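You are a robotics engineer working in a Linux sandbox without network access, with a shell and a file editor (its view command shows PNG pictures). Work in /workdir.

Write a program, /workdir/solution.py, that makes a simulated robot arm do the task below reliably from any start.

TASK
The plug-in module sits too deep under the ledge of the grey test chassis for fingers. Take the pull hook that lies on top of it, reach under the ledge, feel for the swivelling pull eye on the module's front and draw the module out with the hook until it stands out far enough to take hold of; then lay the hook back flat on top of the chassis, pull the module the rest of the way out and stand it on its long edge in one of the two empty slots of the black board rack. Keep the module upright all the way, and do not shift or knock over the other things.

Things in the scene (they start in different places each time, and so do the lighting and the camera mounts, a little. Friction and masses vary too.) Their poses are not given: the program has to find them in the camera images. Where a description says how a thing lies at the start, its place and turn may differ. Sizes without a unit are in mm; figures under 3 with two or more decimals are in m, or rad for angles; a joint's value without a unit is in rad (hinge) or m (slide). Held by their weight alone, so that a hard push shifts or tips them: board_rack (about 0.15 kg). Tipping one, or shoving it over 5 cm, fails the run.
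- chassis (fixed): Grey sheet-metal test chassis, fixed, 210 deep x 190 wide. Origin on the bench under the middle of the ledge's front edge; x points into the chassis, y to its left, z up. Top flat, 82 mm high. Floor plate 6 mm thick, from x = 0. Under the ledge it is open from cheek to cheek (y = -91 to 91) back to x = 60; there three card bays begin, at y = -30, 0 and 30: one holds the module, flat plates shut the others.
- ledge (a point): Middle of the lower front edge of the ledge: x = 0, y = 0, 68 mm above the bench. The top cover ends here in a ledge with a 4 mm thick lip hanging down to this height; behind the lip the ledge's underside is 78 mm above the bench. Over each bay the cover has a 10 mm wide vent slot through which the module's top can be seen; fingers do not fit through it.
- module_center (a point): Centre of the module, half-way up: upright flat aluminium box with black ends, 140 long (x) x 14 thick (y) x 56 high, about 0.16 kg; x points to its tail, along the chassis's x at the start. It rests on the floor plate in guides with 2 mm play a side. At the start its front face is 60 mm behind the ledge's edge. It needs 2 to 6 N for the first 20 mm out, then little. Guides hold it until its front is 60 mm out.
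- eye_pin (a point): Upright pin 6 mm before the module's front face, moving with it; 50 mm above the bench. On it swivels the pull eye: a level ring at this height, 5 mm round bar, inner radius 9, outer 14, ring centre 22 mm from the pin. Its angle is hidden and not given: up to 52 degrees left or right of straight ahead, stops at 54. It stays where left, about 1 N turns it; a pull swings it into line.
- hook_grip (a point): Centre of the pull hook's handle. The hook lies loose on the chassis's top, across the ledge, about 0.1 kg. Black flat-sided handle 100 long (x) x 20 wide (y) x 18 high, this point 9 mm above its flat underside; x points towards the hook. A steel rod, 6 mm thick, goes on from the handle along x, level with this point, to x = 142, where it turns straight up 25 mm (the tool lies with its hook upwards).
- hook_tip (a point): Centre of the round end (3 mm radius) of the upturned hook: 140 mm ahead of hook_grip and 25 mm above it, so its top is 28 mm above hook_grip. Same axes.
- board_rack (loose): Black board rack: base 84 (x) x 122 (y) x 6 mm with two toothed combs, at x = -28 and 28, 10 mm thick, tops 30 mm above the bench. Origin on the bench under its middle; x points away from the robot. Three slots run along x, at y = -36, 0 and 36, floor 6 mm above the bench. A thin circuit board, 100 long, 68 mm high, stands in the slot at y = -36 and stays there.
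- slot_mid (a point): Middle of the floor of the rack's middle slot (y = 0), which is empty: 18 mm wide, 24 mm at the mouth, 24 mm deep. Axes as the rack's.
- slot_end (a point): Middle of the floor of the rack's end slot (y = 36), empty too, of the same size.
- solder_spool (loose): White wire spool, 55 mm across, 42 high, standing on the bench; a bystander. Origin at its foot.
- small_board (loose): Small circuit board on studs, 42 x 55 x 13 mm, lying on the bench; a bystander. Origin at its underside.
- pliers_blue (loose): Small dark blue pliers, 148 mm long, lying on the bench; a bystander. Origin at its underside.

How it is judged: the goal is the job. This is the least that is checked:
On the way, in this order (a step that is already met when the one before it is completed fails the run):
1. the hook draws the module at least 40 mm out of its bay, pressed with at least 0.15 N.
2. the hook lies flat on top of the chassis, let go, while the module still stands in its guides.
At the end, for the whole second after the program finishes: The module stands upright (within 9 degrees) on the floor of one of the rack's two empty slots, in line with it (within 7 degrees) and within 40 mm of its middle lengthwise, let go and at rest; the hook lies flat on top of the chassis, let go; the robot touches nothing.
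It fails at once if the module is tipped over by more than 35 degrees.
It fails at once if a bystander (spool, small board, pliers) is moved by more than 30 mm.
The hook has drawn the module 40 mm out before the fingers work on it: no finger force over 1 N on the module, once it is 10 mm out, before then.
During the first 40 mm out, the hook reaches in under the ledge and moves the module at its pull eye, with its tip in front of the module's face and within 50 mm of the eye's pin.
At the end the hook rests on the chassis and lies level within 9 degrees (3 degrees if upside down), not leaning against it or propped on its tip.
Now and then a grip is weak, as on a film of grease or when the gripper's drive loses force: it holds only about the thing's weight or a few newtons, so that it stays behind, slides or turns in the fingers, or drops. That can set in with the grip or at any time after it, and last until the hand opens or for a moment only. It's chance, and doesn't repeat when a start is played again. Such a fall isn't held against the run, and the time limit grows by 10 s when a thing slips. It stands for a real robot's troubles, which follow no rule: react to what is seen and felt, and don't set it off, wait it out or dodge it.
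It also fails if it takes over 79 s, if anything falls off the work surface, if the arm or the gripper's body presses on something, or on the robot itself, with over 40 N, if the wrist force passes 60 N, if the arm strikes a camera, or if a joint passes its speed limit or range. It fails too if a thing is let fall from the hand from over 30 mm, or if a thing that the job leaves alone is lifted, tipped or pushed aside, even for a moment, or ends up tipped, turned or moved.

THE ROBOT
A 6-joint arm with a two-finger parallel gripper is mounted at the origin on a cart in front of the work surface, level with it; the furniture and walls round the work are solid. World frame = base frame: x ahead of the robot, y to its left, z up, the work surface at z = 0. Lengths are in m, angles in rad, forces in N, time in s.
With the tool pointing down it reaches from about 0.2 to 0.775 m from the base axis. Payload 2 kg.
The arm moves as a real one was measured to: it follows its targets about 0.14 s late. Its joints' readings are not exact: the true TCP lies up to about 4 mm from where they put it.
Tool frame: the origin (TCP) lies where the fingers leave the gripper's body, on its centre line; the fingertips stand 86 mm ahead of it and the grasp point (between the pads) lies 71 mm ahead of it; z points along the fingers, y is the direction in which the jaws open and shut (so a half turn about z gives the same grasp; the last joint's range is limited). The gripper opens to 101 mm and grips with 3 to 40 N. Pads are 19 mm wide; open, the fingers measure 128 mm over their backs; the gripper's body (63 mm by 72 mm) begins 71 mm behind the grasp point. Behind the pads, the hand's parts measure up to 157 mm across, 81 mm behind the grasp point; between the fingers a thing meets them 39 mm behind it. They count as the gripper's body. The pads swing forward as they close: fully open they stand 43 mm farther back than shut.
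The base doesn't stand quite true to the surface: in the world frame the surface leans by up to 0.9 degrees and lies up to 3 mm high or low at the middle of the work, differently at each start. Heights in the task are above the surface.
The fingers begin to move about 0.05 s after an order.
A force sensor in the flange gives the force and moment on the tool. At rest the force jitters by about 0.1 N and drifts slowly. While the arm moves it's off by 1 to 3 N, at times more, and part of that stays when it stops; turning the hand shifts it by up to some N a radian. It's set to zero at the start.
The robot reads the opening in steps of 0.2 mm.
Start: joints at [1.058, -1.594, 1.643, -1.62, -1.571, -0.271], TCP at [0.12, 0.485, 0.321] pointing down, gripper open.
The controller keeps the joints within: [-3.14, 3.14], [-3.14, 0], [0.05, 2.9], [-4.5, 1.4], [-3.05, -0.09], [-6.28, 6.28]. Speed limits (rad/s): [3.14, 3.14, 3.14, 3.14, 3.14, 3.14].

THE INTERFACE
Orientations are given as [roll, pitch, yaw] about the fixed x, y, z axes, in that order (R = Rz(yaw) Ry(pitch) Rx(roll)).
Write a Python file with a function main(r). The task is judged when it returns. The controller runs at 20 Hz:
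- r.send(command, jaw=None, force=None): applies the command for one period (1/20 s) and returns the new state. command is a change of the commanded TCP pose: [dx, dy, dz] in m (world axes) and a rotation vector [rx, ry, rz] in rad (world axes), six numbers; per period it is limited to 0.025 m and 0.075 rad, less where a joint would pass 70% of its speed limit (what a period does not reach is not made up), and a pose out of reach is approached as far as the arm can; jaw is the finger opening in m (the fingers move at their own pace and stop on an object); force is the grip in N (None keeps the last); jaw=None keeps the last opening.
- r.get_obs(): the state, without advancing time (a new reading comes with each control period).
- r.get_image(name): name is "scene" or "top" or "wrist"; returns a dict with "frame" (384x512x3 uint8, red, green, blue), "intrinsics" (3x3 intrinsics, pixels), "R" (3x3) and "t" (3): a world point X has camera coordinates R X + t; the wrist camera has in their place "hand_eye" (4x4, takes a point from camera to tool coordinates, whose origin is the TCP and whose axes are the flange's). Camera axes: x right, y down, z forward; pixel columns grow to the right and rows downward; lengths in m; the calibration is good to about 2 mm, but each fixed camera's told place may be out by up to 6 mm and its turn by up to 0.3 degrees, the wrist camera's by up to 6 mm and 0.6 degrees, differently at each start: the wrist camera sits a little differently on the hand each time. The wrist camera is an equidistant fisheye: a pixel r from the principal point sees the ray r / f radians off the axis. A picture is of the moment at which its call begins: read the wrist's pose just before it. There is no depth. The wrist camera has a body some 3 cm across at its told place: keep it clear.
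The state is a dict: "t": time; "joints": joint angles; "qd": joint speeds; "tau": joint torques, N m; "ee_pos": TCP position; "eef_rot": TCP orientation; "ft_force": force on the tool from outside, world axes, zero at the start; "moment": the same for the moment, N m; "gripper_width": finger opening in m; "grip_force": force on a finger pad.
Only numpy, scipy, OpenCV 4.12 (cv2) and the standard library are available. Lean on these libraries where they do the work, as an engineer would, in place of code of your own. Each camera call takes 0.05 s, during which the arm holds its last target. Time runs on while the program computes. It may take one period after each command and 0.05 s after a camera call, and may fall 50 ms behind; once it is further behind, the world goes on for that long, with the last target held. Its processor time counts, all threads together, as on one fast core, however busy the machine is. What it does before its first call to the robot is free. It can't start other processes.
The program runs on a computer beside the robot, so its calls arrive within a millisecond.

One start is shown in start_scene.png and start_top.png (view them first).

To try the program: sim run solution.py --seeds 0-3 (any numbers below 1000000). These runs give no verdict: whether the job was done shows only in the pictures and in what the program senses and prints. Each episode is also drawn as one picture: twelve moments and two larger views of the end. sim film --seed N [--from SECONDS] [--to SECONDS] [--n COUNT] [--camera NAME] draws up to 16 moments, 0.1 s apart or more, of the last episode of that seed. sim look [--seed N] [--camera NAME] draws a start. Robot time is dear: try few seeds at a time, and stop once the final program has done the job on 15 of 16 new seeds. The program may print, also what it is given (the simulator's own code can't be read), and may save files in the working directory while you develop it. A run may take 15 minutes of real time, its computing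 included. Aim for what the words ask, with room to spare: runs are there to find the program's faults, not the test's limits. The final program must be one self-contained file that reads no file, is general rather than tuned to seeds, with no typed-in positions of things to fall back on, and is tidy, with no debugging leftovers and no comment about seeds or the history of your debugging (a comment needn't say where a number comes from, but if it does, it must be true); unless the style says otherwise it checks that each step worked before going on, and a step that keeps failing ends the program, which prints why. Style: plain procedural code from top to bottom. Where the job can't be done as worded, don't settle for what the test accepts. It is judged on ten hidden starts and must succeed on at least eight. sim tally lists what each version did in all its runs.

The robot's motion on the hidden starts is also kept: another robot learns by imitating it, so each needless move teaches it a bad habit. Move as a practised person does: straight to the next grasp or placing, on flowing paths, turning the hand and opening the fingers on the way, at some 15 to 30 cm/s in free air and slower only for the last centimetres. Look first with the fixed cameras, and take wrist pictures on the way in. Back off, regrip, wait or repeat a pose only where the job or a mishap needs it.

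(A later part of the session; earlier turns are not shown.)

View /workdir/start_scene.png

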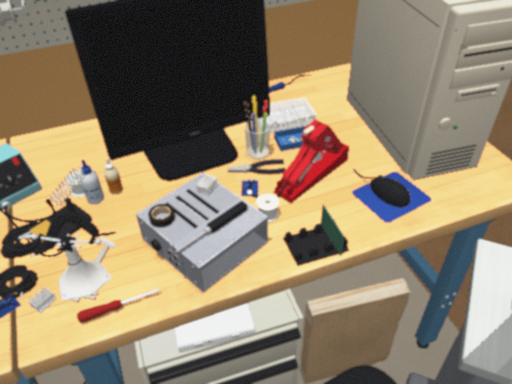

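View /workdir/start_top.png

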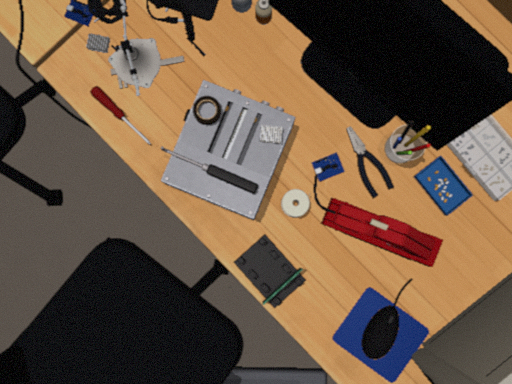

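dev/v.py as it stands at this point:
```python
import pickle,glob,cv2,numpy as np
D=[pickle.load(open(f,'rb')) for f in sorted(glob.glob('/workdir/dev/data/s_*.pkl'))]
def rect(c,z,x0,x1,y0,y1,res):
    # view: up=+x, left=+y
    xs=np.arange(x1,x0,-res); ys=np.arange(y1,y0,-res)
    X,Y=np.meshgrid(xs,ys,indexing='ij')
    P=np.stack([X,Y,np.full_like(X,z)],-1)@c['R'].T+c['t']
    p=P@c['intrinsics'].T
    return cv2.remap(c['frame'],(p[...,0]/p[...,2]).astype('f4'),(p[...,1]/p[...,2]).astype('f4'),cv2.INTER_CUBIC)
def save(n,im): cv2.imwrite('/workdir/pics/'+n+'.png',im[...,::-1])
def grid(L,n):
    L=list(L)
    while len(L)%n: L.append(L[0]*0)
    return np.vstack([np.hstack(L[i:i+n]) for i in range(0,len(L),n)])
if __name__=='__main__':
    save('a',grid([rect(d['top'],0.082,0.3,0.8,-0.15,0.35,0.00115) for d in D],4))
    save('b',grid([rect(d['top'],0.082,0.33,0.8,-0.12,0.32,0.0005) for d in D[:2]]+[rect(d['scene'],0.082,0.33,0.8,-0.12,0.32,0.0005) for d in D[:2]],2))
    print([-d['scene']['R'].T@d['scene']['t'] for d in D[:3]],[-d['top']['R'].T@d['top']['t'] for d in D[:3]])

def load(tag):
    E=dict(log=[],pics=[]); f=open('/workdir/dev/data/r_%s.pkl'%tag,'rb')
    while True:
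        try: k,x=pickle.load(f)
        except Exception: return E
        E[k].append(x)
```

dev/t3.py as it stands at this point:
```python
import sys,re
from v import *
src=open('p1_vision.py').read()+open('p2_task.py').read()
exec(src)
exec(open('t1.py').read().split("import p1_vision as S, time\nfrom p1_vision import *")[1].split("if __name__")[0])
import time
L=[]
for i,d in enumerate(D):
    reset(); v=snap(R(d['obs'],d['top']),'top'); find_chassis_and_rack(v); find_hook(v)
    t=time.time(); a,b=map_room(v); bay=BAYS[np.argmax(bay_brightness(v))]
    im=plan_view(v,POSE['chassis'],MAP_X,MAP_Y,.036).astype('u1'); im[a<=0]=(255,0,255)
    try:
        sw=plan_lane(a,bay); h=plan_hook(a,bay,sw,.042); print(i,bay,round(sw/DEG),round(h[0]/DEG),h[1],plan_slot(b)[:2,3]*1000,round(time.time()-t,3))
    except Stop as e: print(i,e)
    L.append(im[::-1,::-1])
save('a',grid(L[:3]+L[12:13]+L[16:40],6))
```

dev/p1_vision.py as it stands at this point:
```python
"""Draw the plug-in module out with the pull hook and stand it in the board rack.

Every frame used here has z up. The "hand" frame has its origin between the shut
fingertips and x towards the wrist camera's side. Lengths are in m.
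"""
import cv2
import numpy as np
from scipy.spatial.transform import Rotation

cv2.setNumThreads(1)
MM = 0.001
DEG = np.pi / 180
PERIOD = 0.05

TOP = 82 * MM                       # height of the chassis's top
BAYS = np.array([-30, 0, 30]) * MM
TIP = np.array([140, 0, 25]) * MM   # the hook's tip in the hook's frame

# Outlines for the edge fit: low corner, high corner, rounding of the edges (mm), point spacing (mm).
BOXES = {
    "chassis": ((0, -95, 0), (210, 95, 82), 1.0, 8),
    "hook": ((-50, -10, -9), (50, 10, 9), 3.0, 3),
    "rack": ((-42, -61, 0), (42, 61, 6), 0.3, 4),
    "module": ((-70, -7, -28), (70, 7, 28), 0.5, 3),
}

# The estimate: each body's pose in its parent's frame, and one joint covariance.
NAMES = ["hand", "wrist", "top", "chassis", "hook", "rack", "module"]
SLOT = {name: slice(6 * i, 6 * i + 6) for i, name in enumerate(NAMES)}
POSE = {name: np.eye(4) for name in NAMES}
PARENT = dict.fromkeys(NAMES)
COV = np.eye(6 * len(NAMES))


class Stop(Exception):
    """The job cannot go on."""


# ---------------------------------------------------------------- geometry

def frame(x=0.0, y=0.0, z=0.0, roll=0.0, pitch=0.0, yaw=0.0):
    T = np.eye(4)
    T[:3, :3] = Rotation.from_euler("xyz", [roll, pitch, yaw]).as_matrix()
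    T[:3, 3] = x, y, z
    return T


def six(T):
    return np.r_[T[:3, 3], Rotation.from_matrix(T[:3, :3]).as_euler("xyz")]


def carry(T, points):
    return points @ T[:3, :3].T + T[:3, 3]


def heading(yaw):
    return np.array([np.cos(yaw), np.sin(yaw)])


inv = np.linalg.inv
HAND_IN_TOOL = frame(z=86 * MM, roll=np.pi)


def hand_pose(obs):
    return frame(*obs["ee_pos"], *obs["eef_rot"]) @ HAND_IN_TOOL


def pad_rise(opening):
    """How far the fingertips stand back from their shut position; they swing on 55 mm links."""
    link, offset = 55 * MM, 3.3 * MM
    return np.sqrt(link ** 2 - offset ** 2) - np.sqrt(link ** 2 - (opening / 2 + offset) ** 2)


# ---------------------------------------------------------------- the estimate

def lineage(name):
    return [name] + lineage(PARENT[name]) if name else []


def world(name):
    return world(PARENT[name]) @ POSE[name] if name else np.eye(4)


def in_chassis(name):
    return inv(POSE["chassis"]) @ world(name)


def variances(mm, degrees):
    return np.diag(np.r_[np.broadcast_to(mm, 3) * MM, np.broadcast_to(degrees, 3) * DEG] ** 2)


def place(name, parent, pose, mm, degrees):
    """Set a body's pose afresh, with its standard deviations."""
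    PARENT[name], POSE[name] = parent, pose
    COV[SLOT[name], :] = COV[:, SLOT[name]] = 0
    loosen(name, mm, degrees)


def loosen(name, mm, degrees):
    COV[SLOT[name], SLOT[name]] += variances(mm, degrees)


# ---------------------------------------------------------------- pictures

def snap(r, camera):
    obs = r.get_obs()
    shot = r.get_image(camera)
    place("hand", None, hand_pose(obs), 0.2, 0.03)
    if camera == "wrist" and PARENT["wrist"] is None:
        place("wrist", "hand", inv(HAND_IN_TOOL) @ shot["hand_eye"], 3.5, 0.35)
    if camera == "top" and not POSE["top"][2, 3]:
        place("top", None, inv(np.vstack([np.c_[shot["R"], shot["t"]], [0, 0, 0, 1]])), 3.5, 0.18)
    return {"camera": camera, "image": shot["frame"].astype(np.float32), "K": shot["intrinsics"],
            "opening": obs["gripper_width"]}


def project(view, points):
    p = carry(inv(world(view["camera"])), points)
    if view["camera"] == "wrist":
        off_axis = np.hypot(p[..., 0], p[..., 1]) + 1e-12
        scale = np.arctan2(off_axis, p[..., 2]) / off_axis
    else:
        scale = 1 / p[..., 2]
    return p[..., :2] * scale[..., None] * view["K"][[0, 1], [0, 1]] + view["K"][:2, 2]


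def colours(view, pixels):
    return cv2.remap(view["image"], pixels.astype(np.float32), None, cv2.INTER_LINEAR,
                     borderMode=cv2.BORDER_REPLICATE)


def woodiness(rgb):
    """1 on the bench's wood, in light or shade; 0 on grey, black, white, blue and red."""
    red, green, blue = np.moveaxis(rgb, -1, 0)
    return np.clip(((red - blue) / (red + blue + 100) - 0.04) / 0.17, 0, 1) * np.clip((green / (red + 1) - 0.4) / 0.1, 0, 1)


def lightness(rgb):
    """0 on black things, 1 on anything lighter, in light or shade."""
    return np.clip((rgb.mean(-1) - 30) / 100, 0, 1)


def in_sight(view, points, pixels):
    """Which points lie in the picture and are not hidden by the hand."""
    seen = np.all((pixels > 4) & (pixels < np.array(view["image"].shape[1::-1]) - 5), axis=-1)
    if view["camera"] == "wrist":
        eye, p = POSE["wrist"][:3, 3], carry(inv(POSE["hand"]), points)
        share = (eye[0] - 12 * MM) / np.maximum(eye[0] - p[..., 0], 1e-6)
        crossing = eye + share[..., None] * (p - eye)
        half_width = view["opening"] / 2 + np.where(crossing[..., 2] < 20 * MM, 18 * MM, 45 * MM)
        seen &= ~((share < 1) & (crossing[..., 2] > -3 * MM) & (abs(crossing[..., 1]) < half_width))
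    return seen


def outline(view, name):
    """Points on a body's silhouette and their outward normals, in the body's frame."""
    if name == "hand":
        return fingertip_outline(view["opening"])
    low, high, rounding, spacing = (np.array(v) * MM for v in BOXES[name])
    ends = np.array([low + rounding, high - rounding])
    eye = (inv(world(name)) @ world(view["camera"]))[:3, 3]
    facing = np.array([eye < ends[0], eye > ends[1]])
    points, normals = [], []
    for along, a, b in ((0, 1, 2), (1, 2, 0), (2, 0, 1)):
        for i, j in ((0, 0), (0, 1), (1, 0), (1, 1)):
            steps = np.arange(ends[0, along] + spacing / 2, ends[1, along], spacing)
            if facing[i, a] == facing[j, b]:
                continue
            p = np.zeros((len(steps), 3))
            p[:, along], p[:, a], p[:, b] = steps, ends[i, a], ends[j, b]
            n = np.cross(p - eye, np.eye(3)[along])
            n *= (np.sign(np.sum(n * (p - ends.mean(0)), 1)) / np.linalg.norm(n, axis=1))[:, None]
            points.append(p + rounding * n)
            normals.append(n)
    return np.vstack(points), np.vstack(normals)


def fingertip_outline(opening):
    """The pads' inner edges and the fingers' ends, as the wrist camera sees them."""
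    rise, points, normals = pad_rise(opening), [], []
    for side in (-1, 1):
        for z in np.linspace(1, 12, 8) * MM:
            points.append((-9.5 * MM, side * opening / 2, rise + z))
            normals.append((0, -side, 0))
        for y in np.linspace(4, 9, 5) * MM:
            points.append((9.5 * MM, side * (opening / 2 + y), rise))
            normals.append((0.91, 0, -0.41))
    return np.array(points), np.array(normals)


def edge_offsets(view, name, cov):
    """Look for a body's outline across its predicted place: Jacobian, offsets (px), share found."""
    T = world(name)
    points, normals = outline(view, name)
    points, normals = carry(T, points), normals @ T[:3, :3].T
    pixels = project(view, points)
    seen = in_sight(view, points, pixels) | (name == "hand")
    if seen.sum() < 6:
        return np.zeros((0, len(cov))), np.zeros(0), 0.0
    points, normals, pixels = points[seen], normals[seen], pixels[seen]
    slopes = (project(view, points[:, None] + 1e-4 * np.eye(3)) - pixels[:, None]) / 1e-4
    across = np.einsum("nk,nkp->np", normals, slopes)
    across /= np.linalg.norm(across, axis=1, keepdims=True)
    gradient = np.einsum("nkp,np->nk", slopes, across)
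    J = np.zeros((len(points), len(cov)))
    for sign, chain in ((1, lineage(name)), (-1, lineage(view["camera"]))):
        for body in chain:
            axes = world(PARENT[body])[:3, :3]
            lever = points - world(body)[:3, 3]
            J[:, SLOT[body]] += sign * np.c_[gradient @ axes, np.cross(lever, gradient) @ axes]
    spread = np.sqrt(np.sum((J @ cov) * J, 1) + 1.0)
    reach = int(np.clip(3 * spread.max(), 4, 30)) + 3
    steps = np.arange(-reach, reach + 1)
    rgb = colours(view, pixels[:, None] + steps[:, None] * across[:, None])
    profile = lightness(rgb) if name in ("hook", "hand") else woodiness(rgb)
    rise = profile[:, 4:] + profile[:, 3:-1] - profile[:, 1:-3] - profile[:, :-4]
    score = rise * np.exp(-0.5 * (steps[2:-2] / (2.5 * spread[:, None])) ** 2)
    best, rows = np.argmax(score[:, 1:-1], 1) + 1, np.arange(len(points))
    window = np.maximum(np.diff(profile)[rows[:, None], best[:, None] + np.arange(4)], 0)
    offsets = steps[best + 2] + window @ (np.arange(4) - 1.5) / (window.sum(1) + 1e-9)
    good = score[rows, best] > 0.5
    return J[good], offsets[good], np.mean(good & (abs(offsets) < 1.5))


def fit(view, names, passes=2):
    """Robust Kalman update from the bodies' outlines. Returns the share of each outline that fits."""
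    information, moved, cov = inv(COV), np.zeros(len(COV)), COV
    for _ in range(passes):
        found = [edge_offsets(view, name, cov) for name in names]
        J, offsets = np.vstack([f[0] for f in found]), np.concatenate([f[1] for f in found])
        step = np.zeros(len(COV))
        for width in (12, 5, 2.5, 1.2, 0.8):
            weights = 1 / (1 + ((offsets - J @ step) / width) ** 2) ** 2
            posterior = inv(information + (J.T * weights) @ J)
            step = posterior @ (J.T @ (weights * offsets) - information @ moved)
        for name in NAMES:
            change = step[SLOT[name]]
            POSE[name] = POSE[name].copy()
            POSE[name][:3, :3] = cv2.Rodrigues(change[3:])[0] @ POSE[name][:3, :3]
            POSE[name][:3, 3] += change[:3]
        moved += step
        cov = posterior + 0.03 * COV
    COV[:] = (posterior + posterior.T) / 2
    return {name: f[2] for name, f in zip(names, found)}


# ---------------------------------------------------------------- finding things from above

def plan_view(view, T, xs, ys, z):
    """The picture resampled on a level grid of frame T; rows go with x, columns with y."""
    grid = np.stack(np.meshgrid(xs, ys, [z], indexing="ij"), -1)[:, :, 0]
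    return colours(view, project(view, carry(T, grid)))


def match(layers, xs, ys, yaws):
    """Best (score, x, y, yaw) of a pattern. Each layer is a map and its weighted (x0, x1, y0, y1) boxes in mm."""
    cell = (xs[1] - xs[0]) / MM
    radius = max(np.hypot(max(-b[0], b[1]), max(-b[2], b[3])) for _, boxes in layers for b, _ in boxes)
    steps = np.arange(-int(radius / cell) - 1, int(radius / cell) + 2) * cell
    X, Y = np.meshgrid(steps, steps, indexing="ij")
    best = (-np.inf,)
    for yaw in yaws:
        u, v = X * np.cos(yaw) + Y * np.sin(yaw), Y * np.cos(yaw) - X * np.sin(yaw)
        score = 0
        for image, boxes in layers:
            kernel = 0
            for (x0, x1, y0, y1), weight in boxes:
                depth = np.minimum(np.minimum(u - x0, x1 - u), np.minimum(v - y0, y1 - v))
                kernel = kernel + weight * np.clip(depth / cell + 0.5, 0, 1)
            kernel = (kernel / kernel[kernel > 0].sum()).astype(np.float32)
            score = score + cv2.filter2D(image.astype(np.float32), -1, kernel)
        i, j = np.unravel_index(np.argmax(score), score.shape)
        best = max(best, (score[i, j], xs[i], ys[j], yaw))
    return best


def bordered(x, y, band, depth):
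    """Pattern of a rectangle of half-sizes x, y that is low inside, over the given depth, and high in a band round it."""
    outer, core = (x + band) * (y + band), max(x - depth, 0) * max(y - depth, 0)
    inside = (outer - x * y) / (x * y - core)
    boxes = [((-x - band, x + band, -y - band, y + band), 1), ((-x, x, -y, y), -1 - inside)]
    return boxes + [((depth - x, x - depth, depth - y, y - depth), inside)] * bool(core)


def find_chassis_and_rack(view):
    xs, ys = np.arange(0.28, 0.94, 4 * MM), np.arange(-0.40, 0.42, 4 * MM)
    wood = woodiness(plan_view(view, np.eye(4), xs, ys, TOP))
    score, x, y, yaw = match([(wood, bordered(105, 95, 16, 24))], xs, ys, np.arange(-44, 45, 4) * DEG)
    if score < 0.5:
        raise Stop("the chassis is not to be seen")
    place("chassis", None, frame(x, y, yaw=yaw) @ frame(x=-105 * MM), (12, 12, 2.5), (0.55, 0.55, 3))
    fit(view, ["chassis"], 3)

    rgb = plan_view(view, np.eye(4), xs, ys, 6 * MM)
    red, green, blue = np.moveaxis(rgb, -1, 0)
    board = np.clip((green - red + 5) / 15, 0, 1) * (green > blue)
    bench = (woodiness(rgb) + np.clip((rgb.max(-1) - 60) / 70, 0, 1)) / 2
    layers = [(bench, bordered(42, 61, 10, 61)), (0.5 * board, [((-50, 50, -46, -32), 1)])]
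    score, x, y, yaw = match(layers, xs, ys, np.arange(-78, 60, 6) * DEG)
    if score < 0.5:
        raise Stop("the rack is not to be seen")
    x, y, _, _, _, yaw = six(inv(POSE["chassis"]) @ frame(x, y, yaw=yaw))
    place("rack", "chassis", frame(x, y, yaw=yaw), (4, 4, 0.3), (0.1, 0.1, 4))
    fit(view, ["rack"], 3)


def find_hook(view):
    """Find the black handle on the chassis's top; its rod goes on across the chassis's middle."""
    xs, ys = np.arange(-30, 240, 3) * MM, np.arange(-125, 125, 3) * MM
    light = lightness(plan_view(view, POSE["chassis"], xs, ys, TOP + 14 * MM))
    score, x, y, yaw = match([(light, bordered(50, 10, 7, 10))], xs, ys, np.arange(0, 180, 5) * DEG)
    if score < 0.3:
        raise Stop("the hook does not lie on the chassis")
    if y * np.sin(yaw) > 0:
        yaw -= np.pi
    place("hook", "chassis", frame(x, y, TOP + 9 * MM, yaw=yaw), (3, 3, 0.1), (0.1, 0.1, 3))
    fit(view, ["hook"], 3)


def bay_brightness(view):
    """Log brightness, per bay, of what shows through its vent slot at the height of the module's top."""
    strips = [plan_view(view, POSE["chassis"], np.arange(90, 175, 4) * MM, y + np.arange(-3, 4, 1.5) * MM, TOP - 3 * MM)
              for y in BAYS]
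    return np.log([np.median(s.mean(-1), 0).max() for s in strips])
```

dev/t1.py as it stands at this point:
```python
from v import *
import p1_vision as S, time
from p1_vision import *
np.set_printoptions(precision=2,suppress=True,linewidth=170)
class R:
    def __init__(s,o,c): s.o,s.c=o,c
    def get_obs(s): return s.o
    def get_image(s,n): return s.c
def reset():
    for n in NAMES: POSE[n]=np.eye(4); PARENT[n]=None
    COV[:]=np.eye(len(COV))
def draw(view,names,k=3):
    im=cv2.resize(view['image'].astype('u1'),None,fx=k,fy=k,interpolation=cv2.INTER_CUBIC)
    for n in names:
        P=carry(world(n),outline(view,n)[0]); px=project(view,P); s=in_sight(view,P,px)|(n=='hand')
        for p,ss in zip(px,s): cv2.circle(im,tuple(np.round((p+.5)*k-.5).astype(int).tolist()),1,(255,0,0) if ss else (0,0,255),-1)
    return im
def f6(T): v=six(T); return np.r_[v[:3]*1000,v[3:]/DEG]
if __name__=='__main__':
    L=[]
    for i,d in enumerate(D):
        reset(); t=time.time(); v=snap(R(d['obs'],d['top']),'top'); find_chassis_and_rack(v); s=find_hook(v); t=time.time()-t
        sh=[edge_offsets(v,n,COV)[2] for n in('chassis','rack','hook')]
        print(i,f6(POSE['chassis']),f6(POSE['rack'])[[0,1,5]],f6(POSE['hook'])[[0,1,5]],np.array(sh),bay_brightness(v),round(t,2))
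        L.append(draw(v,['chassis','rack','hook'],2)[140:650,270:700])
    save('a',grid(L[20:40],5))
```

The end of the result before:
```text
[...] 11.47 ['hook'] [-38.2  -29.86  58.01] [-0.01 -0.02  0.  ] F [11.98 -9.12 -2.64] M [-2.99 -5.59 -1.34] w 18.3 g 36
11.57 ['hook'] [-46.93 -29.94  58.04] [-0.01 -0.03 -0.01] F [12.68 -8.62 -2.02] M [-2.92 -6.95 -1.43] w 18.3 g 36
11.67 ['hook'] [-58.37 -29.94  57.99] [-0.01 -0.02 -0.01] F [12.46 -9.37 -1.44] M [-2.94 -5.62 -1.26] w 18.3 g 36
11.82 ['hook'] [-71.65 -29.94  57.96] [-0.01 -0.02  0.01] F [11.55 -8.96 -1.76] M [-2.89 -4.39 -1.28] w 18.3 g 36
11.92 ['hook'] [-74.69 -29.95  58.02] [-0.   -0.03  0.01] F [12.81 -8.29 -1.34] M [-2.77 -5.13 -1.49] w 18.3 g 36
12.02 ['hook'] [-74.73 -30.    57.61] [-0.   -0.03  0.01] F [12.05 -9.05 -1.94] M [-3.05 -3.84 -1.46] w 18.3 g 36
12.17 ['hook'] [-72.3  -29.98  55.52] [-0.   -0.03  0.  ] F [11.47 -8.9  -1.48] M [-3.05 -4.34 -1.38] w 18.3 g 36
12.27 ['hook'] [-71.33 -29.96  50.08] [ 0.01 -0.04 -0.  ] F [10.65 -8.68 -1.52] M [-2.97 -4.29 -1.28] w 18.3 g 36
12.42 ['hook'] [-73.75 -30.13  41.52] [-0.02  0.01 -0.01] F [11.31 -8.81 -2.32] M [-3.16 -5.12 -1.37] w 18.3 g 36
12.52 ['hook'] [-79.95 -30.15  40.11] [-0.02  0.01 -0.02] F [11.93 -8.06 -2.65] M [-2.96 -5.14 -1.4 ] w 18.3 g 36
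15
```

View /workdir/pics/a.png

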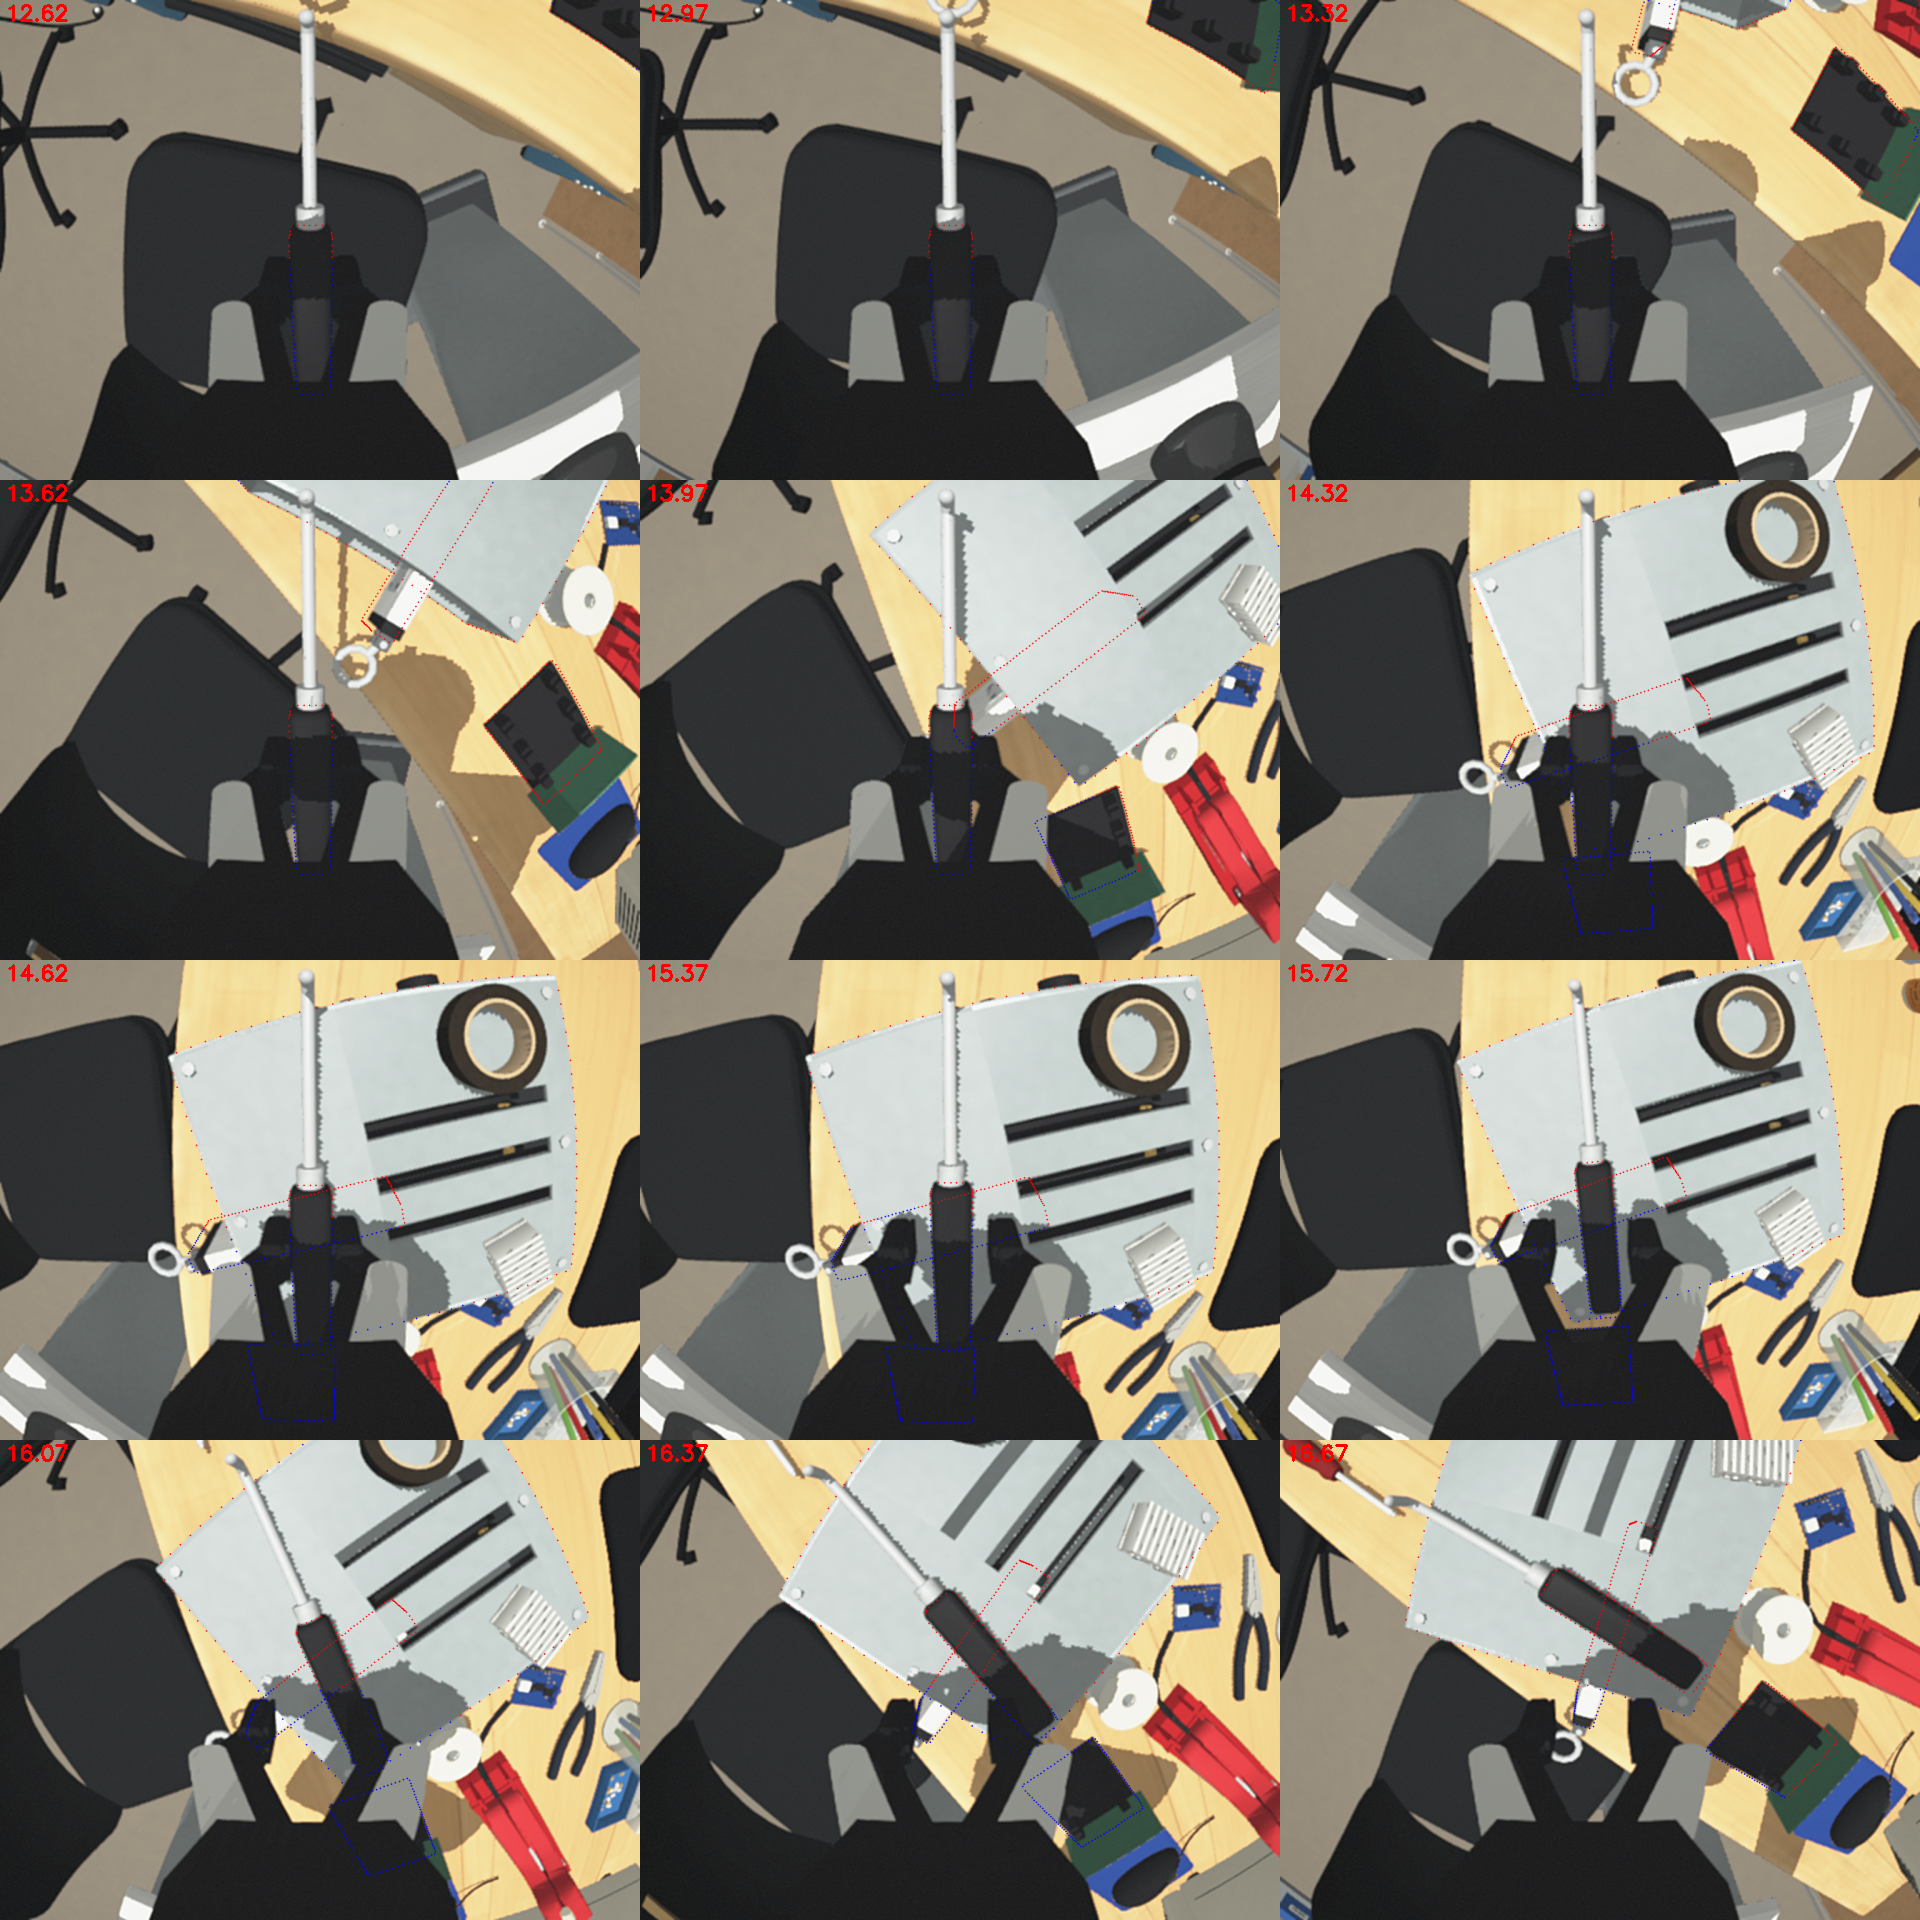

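```bash
cd /workdir/dev; cp data/r_41108.pkl data/r_ok1.pkl; python3 - <<'E'
s=open('p1_vision.py').read()
a=s.index("def in_sight"); b=s.index("def outline")
s=s[:a]+'''def in_sight(view, points, pixels):
    """Which points lie in the picture and are not hidden by the hand."""
    seen = np.all((pixels > 4) & (pixels < np.array(view["image"].shape[1::-1]) - 5), axis=-1)
    if view["camera"] == "wrist":
        eye, p = POSE["wrist"][:3, 3], carry(inv(POSE["hand"]), points)
        share = (eye[0] - 12 * MM) / np.maximum(eye[0] - p[..., 0], 1e-6)
        _, y, z = np.moveaxis(eye + share[..., None] * (p - eye), -1, 0)
        beside = abs(y) - view["opening"] / 2
        fingers = (z > -3 * MM) & (beside > -5 * MM) & (beside < np.where(z < 20 * MM, 18 * MM, 45 * MM))
        seen &= ~((share < 1) & (fingers | (z > 70 * MM)))
    return seen


def behind_chassis(view, points):
    """Which points lie under the chassis's top or behind it, as the camera sees them."""
    to_chassis = inv(POSE["chassis"])
    eye, p = (to_chassis @ world(view["camera"]))[:3, 3], carry(to_chassis, points)
    crossing = eye + (eye[2] - TOP) / (eye[2] - p[..., 2:]) * (p - eye)
    covered = [np.all(abs(q[..., :2] - (105 * MM, 0)) < (108 * MM, 98 * MM), -1) for q in (p, crossing)]
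    return (covered[0] | covered[1]) & (p[..., 2] < TOP)


'''+s[b:]
s=s.replace('''    seen = in_sight(view, points, pixels) | (name == "hand")
''','''    seen = in_sight(view, points, pixels) | (name == "hand")
    if name != "chassis":
        seen &= ~behind_chassis(view, points)
''')
s=s.replace('''    profile = lightness(rgb) if name in ("hook", "hand") else woodiness(rgb)
    rise = profile[:, 4:] + profile[:, 3:-1] - profile[:, 1:-3] - profile[:, :-4]
''','''    if name == "module":
        slope = np.linalg.norm(np.diff(np.log(rgb + 30), axis=1), axis=-1)
    else:
        slope = np.diff(lightness(rgb) if name in ("hook", "hand") else woodiness(rgb))
    rise = slope[:, :-3] + 2 * slope[:, 1:-2] + 2 * slope[:, 2:-1] + slope[:, 3:]
''').replace("np.diff(profile)[rows","slope[rows")
s+='''

def black_edge(view, name, start, stop, z, sign):
    """The x, in a body's frame, at which its centre line first turns from black to light (sign 1)
    or from light to black (sign -1) on the way from start to stop. All in mm; None if it does not."""
    xs = np.linspace(start, stop, 2 * int(abs(stop - start)) + 1)
    strip = np.median(lightness(plan_view(view, world(name), xs * MM, np.linspace(-2, 2, 5) * MM, z * MM)), 1)
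    change = sign * (strip[6:] - strip[:-6])
    if change.max() < 0.25:
        return None
    first = np.argmax(change > 0.7 * change.max())
    weights = np.maximum(change[first:first + 7] - 0.5 * change.max(), 0)
    return weights @ xs[3:-3][first:first + 7] / weights.sum()
'''
open('p1_vision.py','w').write(s)
E
cat > t4.py <<'E'
import sys
from v import *
exec(open('p1_vision.py').read())
exec(open('t1.py').read().split("import p1_vision as S, time\nfrom p1_vision import *")[1].split("if __name__")[0])
E=load(sys.argv[1]); L=[]; M=None
for n,o,c,i in E['pics']:
    if n!='wrist': continue
    _,_,P,Q=E['log'][min(i,len(E['log'])-1)]; POSE.update(P); PARENT.update(Q); POSE['hand']=hand_pose(o)
    v=dict(camera=n,image=c['frame'].astype('f4'),K=c['intrinsics'],opening=o['gripper_width'])
    if Q['hook']=='hand': print('%.2f'%o['t'],black_edge(v,'hook',34,110,6.5,1))
    elif Q['module']:
        for k in NAMES: place(k,PARENT[k],POSE[k],.2,.03)
        place('module','chassis',M if M is not None else frame(.028,-.03,.034),(3,3,.3),(.3,.1,2)); s=fit(v,['module'],3); M=POSE['module']
        print('%.2f'%o['t'],s,f6(M),black_edge(v,'module',-35,-95,28,-1)); L.append(draw(v,['module'],3)[400:1000,450:1050])
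if L: save('a',grid(L,4))
E
python3 t4.py ok1 | tr '\n' ';' | sed 's/;1[5-9]/\n&/g'; python3 t4.py weak1 | head -4
```

View /workdir/pics/a.png

```text
4.12 51.82973082385278;4.47 51.804683076062126;4.77 51.777954078128104;5.12 51.79560741185471;5.47 51.73590650956268;5.77 52.11301815189025;6.12 52.08334377052704;6.42 52.082107833959945;6.72 52.06851404577778;10.07 52.07878830751223;10.37 52.0762815291167;10.72 52.068287389407196;11.07 52.06700188031738;11.37 52.059885993346704;11.72 52.058536308397755;12.02 52.06843190897934;12.32 52.0674521987698;12.62 52.073468001499506;12.97 52.05949350792404;13.32 51.71161814411665;13.62 51.7041619287032;13.97 51.68299117314684;14.32 51.67265202885606;14.62 51.67911426959405
;15.37 {'module': np.float64(0.0)} [ 30.36 -33.01  34.    -0.01  -0.     1.53] None
;15.72 {'module': np.float64(1.0)} [ 30.91 -32.82  34.    -0.02  -0.     1.42] -62.50522953279616
;16.07 {'module': 0.0} [ 30.91 -32.82  34.    -0.02  -0.     1.42] -46.508188189180125
;16.37 {'module': np.float64(1.0)} [ 31.96 -31.7   33.99  -0.02  -0.     0.81] -63.41423563318269
;16.67 {'module': np.float64(1.0)} [ 38.53 -31.43  33.95   0.    -0.     1.2 ] -69.99542907207105
;17.02 {'module': np.float64(1.0)} [ 38.86 -31.55  33.96   0.    -0.     1.1 ] -70.28869618812742
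;17.32 {'module': np.float64(0.875)} [ 38.56 -31.66  33.96   0.01  -0.     1.24] -69.91739998502669
;17.62 {'module': np.float64(0.8571428571428571)} [ 38.8  -31.77  33.96   0.01  -0.     1.2 ] -70.04121154550838;4.11 51.14430780483693
4.46 57.5279266542277
4.76 39.597240455981286
5.11 38.978971719757475
```

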